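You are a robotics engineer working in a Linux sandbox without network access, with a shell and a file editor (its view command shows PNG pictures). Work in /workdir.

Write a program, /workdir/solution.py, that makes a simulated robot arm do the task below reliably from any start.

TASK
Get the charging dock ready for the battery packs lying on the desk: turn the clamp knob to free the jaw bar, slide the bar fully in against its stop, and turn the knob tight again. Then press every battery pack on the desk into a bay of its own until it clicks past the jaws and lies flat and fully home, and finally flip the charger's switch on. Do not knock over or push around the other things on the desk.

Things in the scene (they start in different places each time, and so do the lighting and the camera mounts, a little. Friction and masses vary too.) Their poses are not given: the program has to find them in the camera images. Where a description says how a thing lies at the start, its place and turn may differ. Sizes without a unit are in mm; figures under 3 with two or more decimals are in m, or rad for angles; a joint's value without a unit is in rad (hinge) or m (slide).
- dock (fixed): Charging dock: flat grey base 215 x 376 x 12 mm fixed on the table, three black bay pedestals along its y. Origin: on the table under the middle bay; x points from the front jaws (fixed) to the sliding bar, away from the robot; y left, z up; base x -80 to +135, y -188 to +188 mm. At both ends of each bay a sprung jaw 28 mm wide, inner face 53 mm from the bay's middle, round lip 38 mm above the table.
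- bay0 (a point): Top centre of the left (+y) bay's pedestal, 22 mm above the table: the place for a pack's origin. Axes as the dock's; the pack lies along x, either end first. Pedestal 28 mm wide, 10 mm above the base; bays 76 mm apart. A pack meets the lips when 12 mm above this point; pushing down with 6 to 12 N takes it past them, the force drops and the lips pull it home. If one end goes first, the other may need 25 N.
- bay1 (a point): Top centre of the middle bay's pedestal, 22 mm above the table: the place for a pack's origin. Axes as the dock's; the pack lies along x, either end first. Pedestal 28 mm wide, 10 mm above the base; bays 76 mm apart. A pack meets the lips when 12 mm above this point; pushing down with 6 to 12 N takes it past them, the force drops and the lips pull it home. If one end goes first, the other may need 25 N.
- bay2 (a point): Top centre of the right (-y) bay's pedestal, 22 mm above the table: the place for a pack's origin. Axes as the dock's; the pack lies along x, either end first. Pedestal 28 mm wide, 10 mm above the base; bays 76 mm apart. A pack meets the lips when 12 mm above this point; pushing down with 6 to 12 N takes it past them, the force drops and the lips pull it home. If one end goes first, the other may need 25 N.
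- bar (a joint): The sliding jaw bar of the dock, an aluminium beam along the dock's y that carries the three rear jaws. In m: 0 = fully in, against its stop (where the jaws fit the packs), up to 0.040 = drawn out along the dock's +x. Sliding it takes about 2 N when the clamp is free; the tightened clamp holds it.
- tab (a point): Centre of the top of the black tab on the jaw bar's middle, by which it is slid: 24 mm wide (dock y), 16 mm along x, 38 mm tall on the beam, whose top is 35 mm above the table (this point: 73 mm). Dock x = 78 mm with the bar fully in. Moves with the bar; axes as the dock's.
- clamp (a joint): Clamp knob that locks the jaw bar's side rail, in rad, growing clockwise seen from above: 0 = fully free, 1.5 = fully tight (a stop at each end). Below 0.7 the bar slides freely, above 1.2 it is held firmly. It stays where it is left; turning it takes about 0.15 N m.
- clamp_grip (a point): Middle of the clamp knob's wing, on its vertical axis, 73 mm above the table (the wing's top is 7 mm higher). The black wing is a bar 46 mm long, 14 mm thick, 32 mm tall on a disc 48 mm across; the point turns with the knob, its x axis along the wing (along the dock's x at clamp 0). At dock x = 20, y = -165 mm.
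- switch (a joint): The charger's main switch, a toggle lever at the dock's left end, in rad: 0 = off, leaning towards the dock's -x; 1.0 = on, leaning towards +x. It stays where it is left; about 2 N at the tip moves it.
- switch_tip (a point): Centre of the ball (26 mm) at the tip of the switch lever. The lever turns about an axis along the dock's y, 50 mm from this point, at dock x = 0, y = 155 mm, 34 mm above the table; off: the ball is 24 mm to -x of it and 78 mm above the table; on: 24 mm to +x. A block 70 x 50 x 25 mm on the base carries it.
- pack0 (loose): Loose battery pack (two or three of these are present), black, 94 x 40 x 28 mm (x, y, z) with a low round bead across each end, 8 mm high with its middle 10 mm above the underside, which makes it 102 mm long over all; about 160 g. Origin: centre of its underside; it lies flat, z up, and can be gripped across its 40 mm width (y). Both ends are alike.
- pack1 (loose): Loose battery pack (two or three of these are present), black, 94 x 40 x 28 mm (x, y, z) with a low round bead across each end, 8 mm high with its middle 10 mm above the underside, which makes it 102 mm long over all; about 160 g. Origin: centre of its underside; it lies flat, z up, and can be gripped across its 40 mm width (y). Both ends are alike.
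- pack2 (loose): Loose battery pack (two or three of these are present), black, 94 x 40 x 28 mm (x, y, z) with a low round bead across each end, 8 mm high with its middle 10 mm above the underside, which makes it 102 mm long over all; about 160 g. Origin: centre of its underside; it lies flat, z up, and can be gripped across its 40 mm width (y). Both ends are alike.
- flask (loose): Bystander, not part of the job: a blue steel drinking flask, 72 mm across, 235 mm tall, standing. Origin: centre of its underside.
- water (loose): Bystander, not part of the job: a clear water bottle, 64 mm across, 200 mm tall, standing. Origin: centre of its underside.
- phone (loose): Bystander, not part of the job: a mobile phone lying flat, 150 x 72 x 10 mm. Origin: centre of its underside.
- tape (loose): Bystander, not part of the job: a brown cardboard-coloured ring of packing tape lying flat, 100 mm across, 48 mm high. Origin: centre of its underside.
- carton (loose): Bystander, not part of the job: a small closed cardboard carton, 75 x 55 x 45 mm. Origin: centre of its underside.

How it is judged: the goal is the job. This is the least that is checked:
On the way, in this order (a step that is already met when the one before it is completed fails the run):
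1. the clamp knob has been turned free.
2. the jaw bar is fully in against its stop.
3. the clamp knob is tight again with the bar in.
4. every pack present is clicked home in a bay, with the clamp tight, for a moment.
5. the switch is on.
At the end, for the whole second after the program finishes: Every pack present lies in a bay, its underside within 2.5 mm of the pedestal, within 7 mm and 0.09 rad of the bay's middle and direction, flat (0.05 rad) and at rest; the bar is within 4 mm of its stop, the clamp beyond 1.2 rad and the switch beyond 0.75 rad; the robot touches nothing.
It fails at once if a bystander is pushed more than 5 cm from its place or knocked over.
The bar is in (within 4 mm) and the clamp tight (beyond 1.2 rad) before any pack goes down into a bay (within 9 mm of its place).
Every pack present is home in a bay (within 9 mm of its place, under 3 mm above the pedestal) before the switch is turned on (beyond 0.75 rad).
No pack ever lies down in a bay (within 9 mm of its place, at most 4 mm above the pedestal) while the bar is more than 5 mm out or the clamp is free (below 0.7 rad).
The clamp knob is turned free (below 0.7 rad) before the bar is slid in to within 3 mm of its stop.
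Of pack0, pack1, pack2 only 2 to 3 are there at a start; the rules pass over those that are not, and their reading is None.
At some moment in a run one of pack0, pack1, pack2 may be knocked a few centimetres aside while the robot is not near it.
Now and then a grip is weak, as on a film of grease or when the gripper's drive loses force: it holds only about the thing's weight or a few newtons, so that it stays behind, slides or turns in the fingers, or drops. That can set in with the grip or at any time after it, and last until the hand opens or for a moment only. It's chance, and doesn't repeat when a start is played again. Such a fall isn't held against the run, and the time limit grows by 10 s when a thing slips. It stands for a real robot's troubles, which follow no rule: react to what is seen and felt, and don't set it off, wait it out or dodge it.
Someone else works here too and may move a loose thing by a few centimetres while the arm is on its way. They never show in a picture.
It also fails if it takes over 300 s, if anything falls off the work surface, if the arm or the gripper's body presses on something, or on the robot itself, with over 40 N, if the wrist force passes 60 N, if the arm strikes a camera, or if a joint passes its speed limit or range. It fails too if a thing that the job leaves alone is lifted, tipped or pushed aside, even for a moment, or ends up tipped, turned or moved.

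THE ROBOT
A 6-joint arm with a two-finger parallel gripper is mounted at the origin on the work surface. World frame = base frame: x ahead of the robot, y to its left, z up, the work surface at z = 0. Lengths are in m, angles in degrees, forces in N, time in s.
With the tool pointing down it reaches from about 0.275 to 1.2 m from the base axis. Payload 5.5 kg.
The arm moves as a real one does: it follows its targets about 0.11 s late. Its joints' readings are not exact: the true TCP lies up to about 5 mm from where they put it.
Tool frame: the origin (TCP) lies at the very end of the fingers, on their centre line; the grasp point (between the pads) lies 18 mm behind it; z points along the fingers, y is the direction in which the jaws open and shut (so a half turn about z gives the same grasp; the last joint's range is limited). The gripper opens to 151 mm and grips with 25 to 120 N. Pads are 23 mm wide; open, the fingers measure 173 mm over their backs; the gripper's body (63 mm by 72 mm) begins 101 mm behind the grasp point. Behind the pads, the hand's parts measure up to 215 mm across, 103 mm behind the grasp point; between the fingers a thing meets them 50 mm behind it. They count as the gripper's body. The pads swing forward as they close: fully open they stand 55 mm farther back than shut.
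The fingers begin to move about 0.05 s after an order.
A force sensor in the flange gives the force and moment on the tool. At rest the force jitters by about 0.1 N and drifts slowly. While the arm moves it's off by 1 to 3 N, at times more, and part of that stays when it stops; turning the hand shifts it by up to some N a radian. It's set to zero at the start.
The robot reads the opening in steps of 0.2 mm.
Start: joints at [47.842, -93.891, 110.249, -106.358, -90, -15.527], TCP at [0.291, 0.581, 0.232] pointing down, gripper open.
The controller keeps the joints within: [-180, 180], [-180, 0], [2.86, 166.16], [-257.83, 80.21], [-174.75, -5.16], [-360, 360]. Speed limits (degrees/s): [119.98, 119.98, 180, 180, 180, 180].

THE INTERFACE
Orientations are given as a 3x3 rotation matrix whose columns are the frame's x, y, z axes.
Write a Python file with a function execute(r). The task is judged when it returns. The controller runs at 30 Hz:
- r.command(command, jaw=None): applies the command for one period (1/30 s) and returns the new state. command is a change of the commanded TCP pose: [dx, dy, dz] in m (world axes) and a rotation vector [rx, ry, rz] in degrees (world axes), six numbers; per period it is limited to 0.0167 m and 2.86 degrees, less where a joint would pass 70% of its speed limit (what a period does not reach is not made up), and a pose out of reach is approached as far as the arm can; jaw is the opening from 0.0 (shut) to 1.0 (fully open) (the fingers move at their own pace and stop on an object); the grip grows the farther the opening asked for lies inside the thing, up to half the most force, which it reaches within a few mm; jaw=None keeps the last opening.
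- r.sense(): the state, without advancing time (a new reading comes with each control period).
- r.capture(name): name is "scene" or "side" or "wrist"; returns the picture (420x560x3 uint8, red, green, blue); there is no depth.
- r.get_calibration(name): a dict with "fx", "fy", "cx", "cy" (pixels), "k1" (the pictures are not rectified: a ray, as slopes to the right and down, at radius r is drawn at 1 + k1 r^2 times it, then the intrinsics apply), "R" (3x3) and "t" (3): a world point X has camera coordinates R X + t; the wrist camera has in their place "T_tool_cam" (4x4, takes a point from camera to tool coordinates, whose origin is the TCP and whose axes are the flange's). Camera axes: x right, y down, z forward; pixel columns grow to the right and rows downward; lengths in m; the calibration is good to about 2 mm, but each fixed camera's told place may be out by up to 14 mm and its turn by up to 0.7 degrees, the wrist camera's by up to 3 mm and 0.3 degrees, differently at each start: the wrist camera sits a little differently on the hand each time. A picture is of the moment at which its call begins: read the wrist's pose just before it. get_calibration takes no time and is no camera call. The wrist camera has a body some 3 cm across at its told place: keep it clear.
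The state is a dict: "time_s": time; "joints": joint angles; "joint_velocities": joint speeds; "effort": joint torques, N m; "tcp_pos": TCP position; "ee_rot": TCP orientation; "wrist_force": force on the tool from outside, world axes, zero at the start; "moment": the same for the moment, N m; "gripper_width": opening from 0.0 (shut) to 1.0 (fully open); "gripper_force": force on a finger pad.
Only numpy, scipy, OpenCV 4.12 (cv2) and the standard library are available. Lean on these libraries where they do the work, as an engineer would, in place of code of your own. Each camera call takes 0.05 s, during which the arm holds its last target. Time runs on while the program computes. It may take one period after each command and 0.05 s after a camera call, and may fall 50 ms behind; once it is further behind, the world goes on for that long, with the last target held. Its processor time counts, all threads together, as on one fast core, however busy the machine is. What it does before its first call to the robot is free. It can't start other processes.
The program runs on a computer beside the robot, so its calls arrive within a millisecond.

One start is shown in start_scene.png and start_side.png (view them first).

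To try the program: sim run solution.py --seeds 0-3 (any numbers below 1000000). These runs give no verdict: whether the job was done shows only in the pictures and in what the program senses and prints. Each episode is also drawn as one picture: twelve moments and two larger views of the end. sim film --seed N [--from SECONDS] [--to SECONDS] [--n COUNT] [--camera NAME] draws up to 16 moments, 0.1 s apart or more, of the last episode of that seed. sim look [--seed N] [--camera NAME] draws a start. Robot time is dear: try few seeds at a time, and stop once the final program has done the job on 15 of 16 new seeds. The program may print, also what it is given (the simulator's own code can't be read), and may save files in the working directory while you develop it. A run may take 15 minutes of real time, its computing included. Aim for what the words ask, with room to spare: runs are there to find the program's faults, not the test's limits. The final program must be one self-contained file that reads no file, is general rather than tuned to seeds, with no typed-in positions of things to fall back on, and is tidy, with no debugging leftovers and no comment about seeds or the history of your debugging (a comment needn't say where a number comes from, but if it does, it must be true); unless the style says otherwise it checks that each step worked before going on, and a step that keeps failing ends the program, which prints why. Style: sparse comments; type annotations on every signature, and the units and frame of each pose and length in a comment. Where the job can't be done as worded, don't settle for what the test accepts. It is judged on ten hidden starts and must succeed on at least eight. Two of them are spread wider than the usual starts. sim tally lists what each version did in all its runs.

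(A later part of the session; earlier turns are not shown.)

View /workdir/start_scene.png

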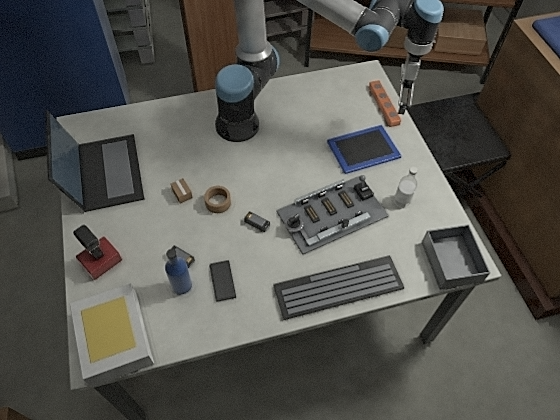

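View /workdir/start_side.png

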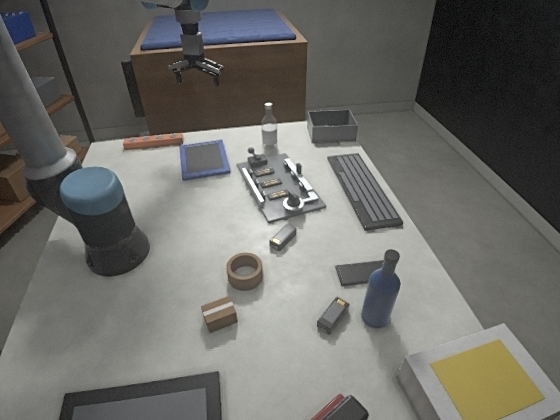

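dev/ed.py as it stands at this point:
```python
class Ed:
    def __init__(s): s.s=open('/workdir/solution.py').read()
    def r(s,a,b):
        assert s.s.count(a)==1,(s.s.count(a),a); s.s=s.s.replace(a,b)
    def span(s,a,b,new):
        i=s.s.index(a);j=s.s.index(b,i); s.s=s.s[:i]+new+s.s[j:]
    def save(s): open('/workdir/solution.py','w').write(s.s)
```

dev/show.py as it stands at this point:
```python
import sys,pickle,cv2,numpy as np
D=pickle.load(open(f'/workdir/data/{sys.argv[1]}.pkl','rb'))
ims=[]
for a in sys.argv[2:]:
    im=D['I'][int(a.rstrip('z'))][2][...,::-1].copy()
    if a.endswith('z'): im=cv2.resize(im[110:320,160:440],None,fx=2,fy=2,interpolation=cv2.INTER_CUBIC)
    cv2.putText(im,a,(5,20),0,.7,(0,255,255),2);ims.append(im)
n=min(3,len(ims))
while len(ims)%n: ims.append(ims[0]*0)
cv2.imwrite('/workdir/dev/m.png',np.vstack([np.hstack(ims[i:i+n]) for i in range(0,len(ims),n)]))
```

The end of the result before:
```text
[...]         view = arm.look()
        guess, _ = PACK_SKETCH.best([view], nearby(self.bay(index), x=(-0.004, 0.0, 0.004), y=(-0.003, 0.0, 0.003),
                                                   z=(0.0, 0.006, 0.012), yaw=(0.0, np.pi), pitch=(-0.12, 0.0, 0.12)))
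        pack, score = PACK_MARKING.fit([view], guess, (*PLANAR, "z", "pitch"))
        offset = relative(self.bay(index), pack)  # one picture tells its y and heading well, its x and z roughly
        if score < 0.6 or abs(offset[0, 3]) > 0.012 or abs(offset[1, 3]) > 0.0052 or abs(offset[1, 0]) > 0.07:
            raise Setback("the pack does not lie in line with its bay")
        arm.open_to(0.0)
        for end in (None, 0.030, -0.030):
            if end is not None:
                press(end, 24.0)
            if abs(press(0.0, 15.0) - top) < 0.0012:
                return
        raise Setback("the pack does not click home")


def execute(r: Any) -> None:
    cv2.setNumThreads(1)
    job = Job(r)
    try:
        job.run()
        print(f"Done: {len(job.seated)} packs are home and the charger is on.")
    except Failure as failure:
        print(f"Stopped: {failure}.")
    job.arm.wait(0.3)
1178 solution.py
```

```bash
cd /workdir/dev; python3 - <<'E'
from ed import Ed
e=Ed()
e.r("        if len(self.seated) < self.pack_count:\n","        if len(self.seated) < self.pack_count or (self.leads and len(self.seated) < len(BAY_Y)):\n")
e.r('f"{len(self.seated)} of {self.pack_count} packs are seen to be home"','f"only {len(self.seated)} of the packs are seen to be home"')
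e.r("    cloud = columns((bare < 1.5) & (bare_above < 0.5) & (brown > 0.5) & (brown_above > 0.5), (0.01, 0.022, 0.035, 0.048))","    upright_brown = (bare < 1.5) & (bare_above < 0.5) & (brown > 0.5) & (brown_above > 0.5)\n    cloud = columns(upright_brown, (0.01, 0.022, 0.035, 0.048))")
e.r("-> list[Array]:\n        solid =","-> list[Array]:\n        # heights: world z, m.\n        solid =")
e.r("(-0.03, -0.14))]","(-0.03, -0.14))]  # world, m")
e.save()
E
cd ..; time sim run solution.py --seeds 100-107
```

```text
seed 100: ran (127.57 s, 3.88 s of it while the program computed)
  peaks (forces smoothed over 0.04 s; joint_speed as a share of its limit): {'wrist_N': 20.48, 'joint_speed': 0.57}; upsets: ['pack1 knocked at 8.7 s']
  printed:
    Done: 2 packs are home and the charger is on.
seed 101: ran (156.53 s, 7.08 s of it while the program computed)
  peaks (forces smoothed over 0.04 s; joint_speed as a share of its limit): {'wrist_N': 31.69, 'joint_speed': 0.43}; upsets: ['pack0 knocked at 32.5 s']
  printed:
    115 s, trying to put a pack in its bay: the pack had to be moved into the open first
    Done: 3 packs are home and the charger is on.
seed 102: ran (126.59 s, 5.94 s of it while the program computed)
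  peaks (forces smoothed over 0.04 s; joint_speed as a share of its limit): {'wrist_N': 21.25, 'joint_speed': 0.43}; upsets: ['pack1 knocked at 11.6 s', 'pack0 was moved 26 mm at 14.0 s']
  printed:
    Done: 2 packs are home and the charger is on.
seed 103: ran (127.27 s, 4.46 s of it while the program computed)
  peaks (forces smoothed over 0.04 s; joint_speed as a share of its limit): {'wrist_N': 24.31, 'joint_speed': 0.53}; upsets: ['pack0 was moved 18 mm at 15.1 s', 'pack2 knocked at 25.0 s']
  printed:
    Done: 2 packs are home and the charger is on.
seed 104: ran (167.88 s, 9.03 s of it while the program computed)
  peaks (forces smoothed over 0.04 s; joint_speed as a share of its limit): {'wrist_N': 20.78, 'joint_speed': 0.6}; upsets: ['pack0 knocked at 31.0 s']
  printed:
    61 s, trying to put a pack in its bay: the pack is not firmly gripped
    76 s, trying to put a pack in its bay: the pack is not firmly gripped
    99 s, trying to put a pack in its bay: the pack has slid in the fingers
    Done: 2 packs are home and the charger is on.
seed 105: ran (147.77 s, 6.53 s of it while the program computed)
  peaks (forces smoothed over 0.04 s; joint_speed as a share of its limit): {'wrist_N': 20.89, 'joint_speed': 0.5}; upsets: ['pack0 knocked at 31.1 s', 'pack0 was moved 29 mm at 56.2 s']
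  printed:
    57 s, trying to put a pack in its bay: the pack has moved
    94 s, trying to put a pack in its bay: the pack is not firmly gripped
    Done: 2 packs are home and the charger is on.
seed 106: ran (126.37 s, 4.33 s of it while the program computed)
  peaks (forces smoothed over 0.04 s; joint_speed as a share of its limit): {'wrist_N': 22.56, 'joint_speed': 0.53}; upsets: ['pack1 knocked at 48.1 s']
  printed:
    Done: 2 packs are home and the charger is on.
seed 107: ran (145.27 s, 6.67 s of it while the program computed)
  peaks (forces smoothed over 0.04 s; joint_speed as a share of its limit): {'wrist_N': 20.45, 'joint_speed': 0.44}; upsets: ['pack1 knocked at 54.8 s']
  printed:
    Done: 3 packs are home and the charger is on.
seed 100 drawn, picture: /workdir/pics/film_38_100.png
seed 101 drawn, picture: /workdir/pics/film_38_101.png
seed 102 drawn, picture: /workdir/pics/film_38_102.png
seed 103 drawn, picture: /workdir/pics/film_38_103.png
seed 104 drawn, picture: /workdir/pics/film_38_104.png
seed 105 drawn, picture: /workdir/pics/film_38_105.png
seed 106 drawn, picture: /workdir/pics/film_38_106.png
seed 107 drawn, picture: /workdir/pics/film_38_107.png
8 run

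real	8m43.324s
user	0m0.045s
sys	0m0.026s
```

```bash
cd /workdir; cat > dev/ends.py <<'E'
import sys,cv2,numpy as np
rows=[]
for f in sys.argv[1:]:
    a=cv2.imread(f);s,e=a[:225,:300],a[450:675,900:]
    g=lambda x:cv2.cvtColor(x,cv2.COLOR_BGR2GRAY)
    d=np.dstack([g(e),g(e),g(s)])[55:205,20:270]
    d=cv2.resize(d,(560,336),interpolation=cv2.INTER_CUBIC);cv2.putText(d,f[-7:-4],(5,20),0,.7,(0,255,255),2)
    rows.append(np.hstack([d,cv2.resize(a[675:,:600],(448,336),interpolation=cv2.INTER_AREA)]))
cv2.imwrite('/workdir/dev/m.png',np.vstack([np.hstack(rows[i:i+2]) for i in range(0,len(rows),2)]))
E
python3 dev/ends.py pics/film_38_10*.png
```

View /workdir/dev/m.png

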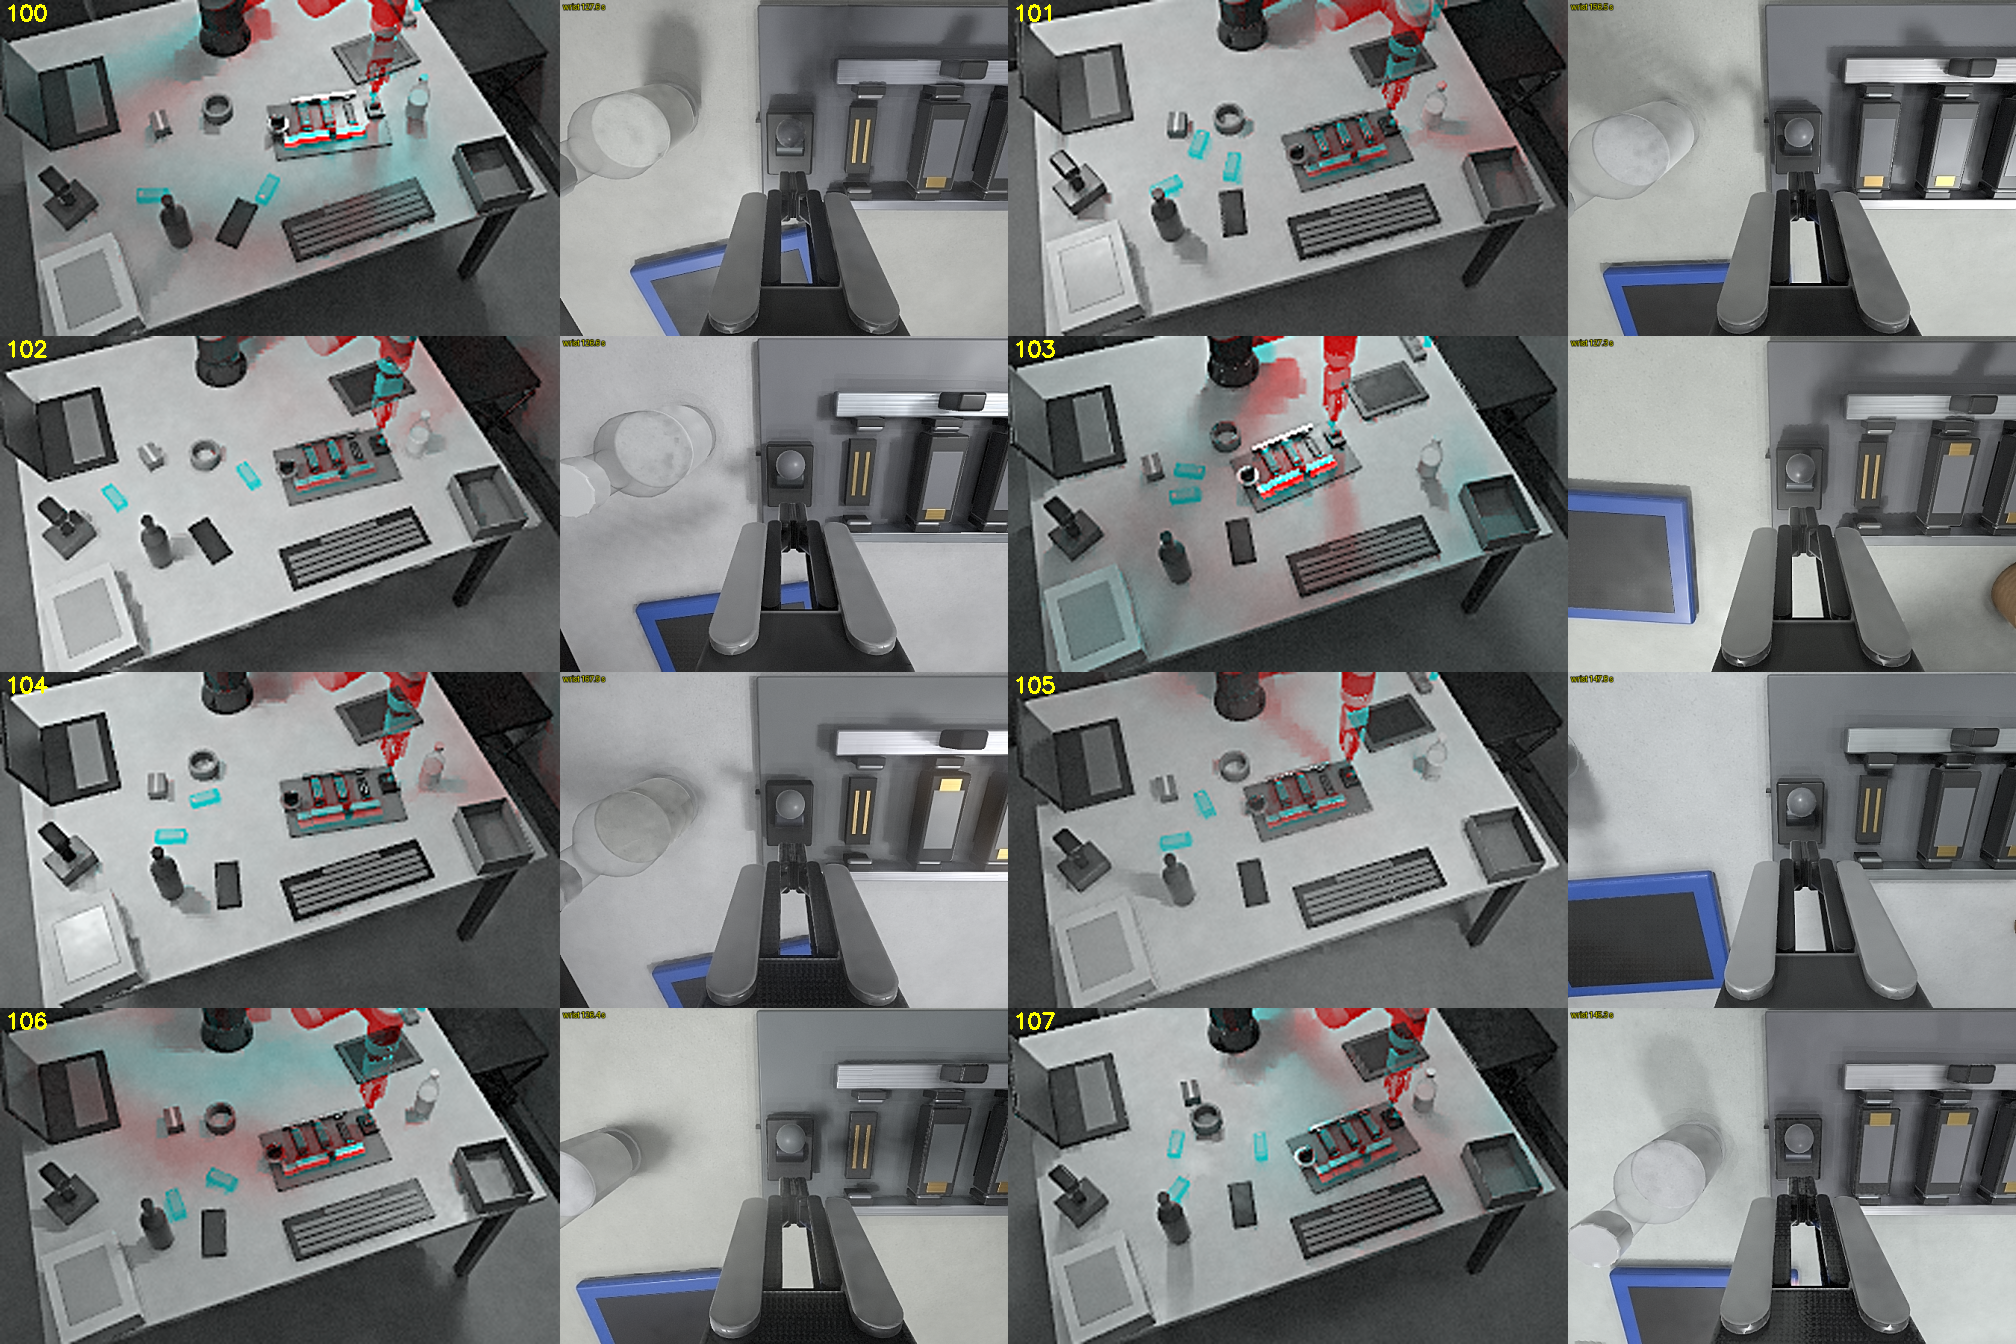

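```bash
cd /workdir; sim run solution.py --seeds 108-115 | tee dev/last.txt; python3 dev/ends.py $(grep -o '/workdir/pics/film[^ ]*png' dev/last.txt); sim tally | tail -15
```

View /workdir/dev/m.png

```text
seed 108: ran (131.72 s, 5.44 s of it while the program computed)
  peaks (forces smoothed over 0.04 s; joint_speed as a share of its limit): {'wrist_N': 23.55, 'joint_speed': 0.59}; upsets: ['pack1 was moved 27 mm at 56.0 s', 'pack1 knocked at 57.6 s']
  printed:
    Done: 2 packs are home and the charger is on.
seed 109: ran (145.36 s, 7.42 s of it while the program computed)
  peaks (forces smoothed over 0.04 s; joint_speed as a share of its limit): {'wrist_N': 20.86, 'joint_speed': 0.63}
  printed:
    Done: 3 packs are home and the charger is on.
seed 110: ran (132.87 s, 5.86 s of it while the program computed)
  peaks (forces smoothed over 0.04 s; joint_speed as a share of its limit): {'wrist_N': 22.48, 'joint_speed': 0.6}; upsets: ['pack2 knocked at 52.1 s']
  printed:
    55 s, trying to put a pack in its bay: the pack has moved
    Done: 2 packs are home and the charger is on.
seed 111: ran (143.96 s, 8.84 s of it while the program computed)
  peaks (forces smoothed over 0.04 s; joint_speed as a share of its limit): {'wrist_N': 24.02, 'joint_speed': 0.49}; upsets: ['pack0 knocked at 13.7 s']
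  printed:
    Done: 3 packs are home and the charger is on.
seed 112: ran (130.45 s, 5.43 s of it while the program computed)
  peaks (forces smoothed over 0.04 s; joint_speed as a share of its limit): {'wrist_N': 22.79, 'joint_speed': 0.56}; upsets: ['pack1 knocked at 60.3 s']
  printed:
    Done: 2 packs are home and the charger is on.
seed 113: ran (129.73 s, 4.98 s of it while the program computed)
  peaks (forces smoothed over 0.04 s; joint_speed as a share of its limit): {'wrist_N': 19.13, 'joint_speed': 0.52}
  printed:
    Done: 2 packs are home and the charger is on.
seed 114: ran (129.35 s, 6.67 s of it while the program computed)
  peaks (forces smoothed over 0.04 s; joint_speed as a share of its limit): {'wrist_N': 21.27, 'joint_speed': 0.57}; upsets: ['pack0 knocked at 9.5 s']
  printed:
    Done: 2 packs are home and the charger is on.
seed 115: ran (140.74 s, 5.08 s of it while the program computed)
  peaks (forces smoothed over 0.04 s; joint_speed as a share of its limit): {'wrist_N': 20.82, 'joint_speed': 0.48}; upsets: ['pack0 knocked at 36.5 s']
  printed:
    Done: 3 packs are home and the charger is on.
seed 108 drawn, picture: /workdir/pics/film_46_108.png
seed 109 drawn, picture: /workdir/pics/film_46_109.png
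seed 110 drawn, picture: /workdir/pics/film_46_110.png
seed 111 drawn, picture: /workdir/pics/film_46_111.png
seed 112 drawn, picture: /workdir/pics/film_46_112.png
seed 113 drawn, picture: /workdir/pics/film_46_113.png
seed 114 drawn, picture: /workdir/pics/film_46_114.png
seed 115 drawn, picture: /workdir/pics/film_46_115.png
8 run
version 1, dev/e0.py: 1 runs, on seeds 0; peak wrist force 0 N, highest fall 0 mm, largest shift of a thing to be left alone 0 mm
version 2, dev/e1.py: 4 runs, on seeds 1-4; peak wrist force 2 N, highest fall 0 mm, largest shift of a thing to be left alone 0 mm
version 3, dev/logged.py: 1 runs, on seeds 0; peak wrist force 39 N, highest fall 0 mm, largest shift of a thing to be left alone 0 mm
version 4, dev/logged.py: 4 runs, on seeds 1-4; peak wrist force 38 N, highest fall 0 mm, largest shift of a thing to be left alone 1 mm
version 5, dev/logged.py: 4 runs, on seeds 0-3; peak wrist force 47 N, highest fall 0 mm, largest shift of a thing to be left alone 1 mm
version 6, dev/logged.py: 4 runs, on seeds 5-8; peak wrist force 61 N, highest fall 57 mm, largest shift of a thing to be left alone 0 mm
version 7, dev/logged.py: 4 runs, on seeds 5-8; peak wrist force 23 N, highest fall 0 mm, largest shift of a thing to be left alone 0 mm
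version 8, dev/logged.py: 4 runs, on seeds 9-12; peak wrist force 61 N, highest fall 57 mm, largest shift of a thing to be left alone 1 mm
version 9, dev/logged.py: 4 runs, on seeds 9-12; peak wrist force 25 N, highest fall 60 mm, largest shift of a thing to be left alone 1 mm
version 10, solution.py as it stands: 16 runs, on seeds 100-115; peak wrist force 32 N, highest fall 0 mm, largest shift of a thing to be left alone 0 mm
```

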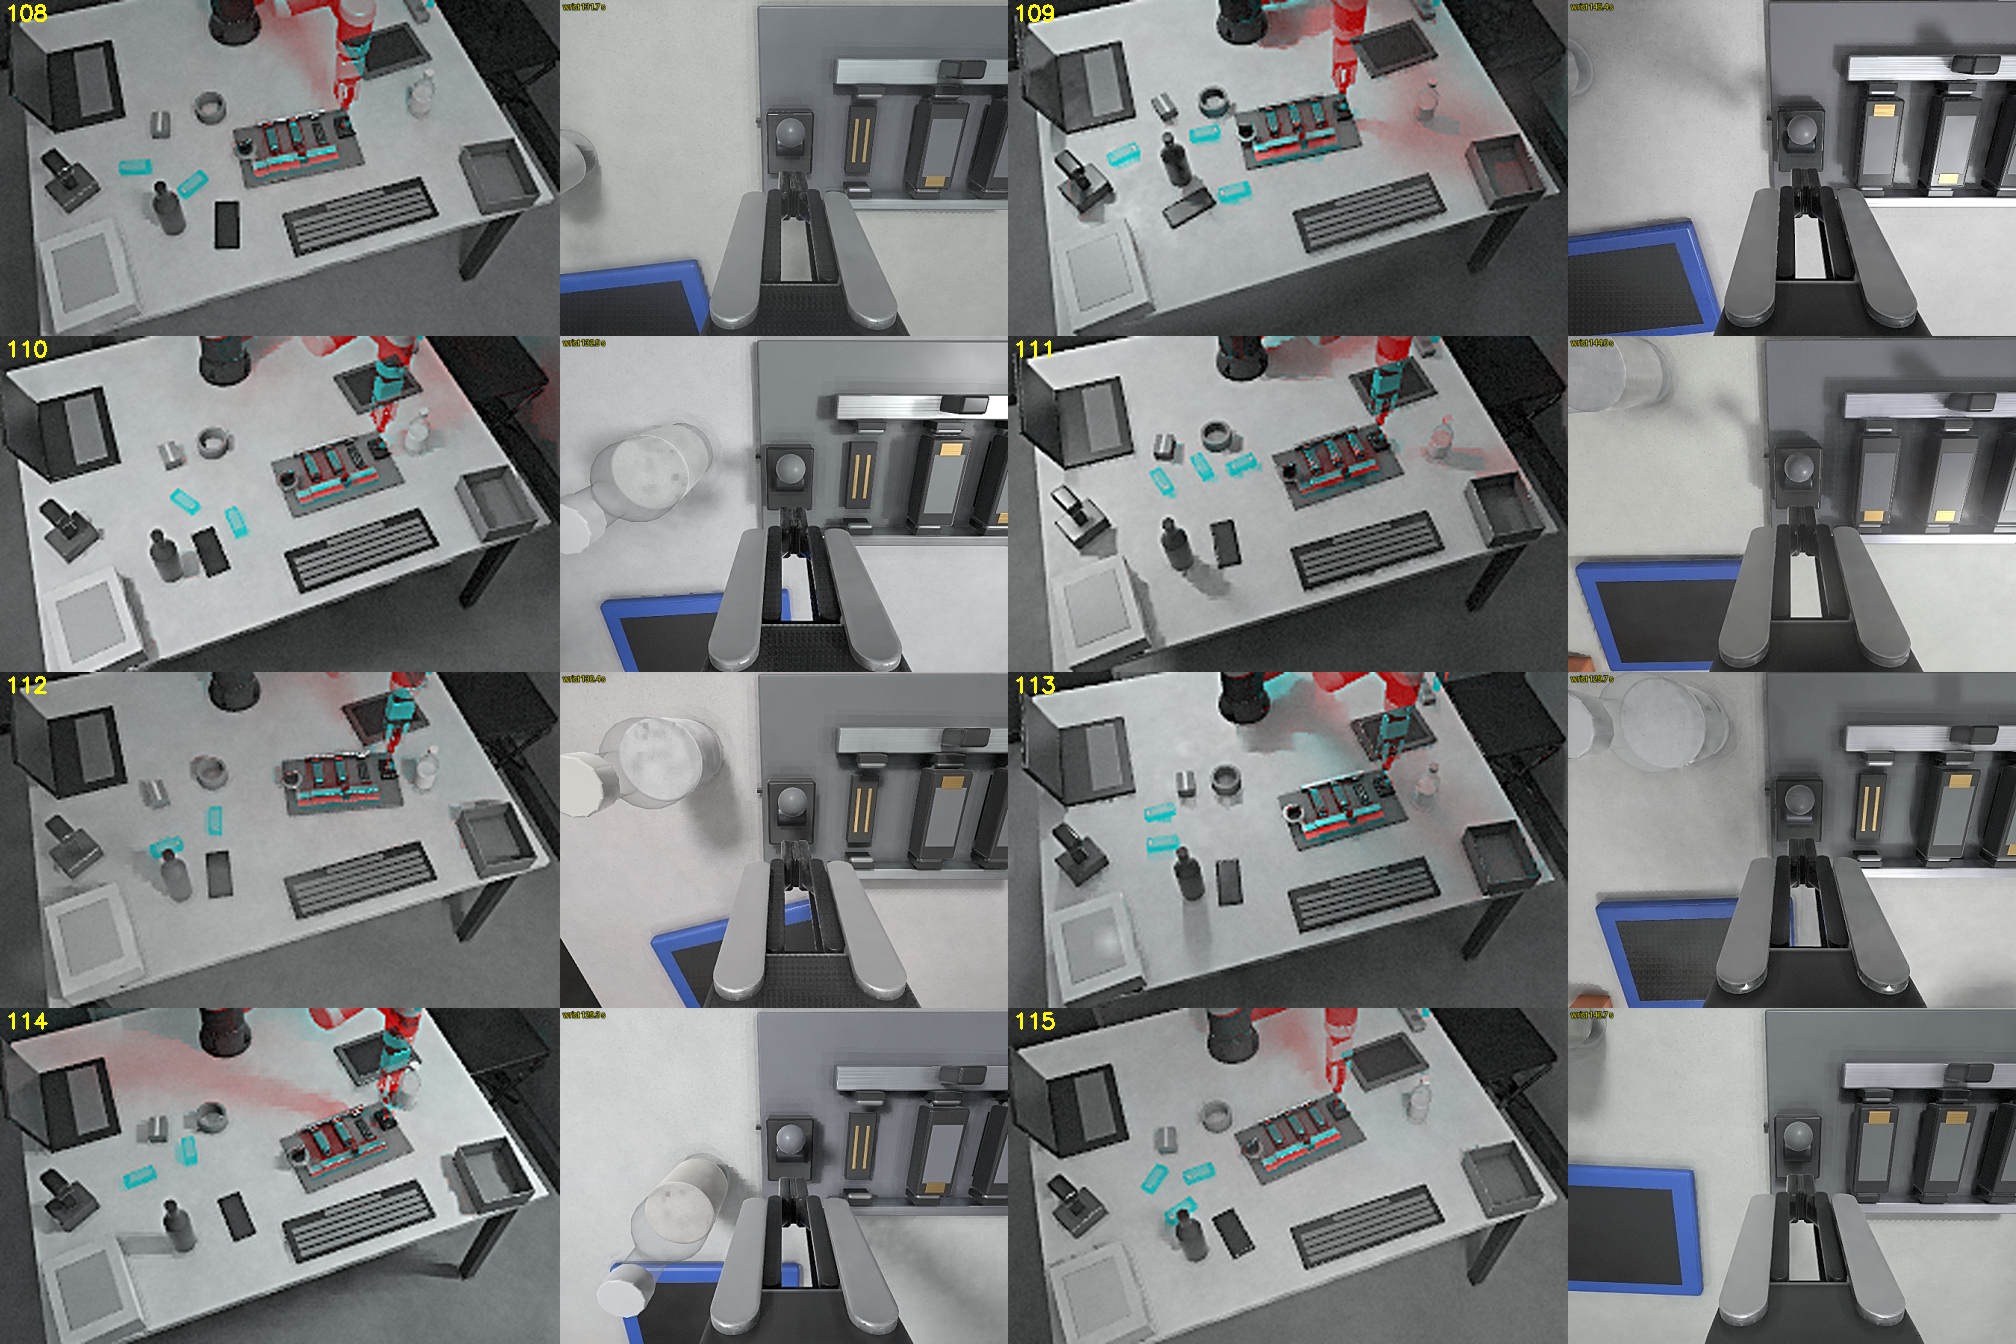

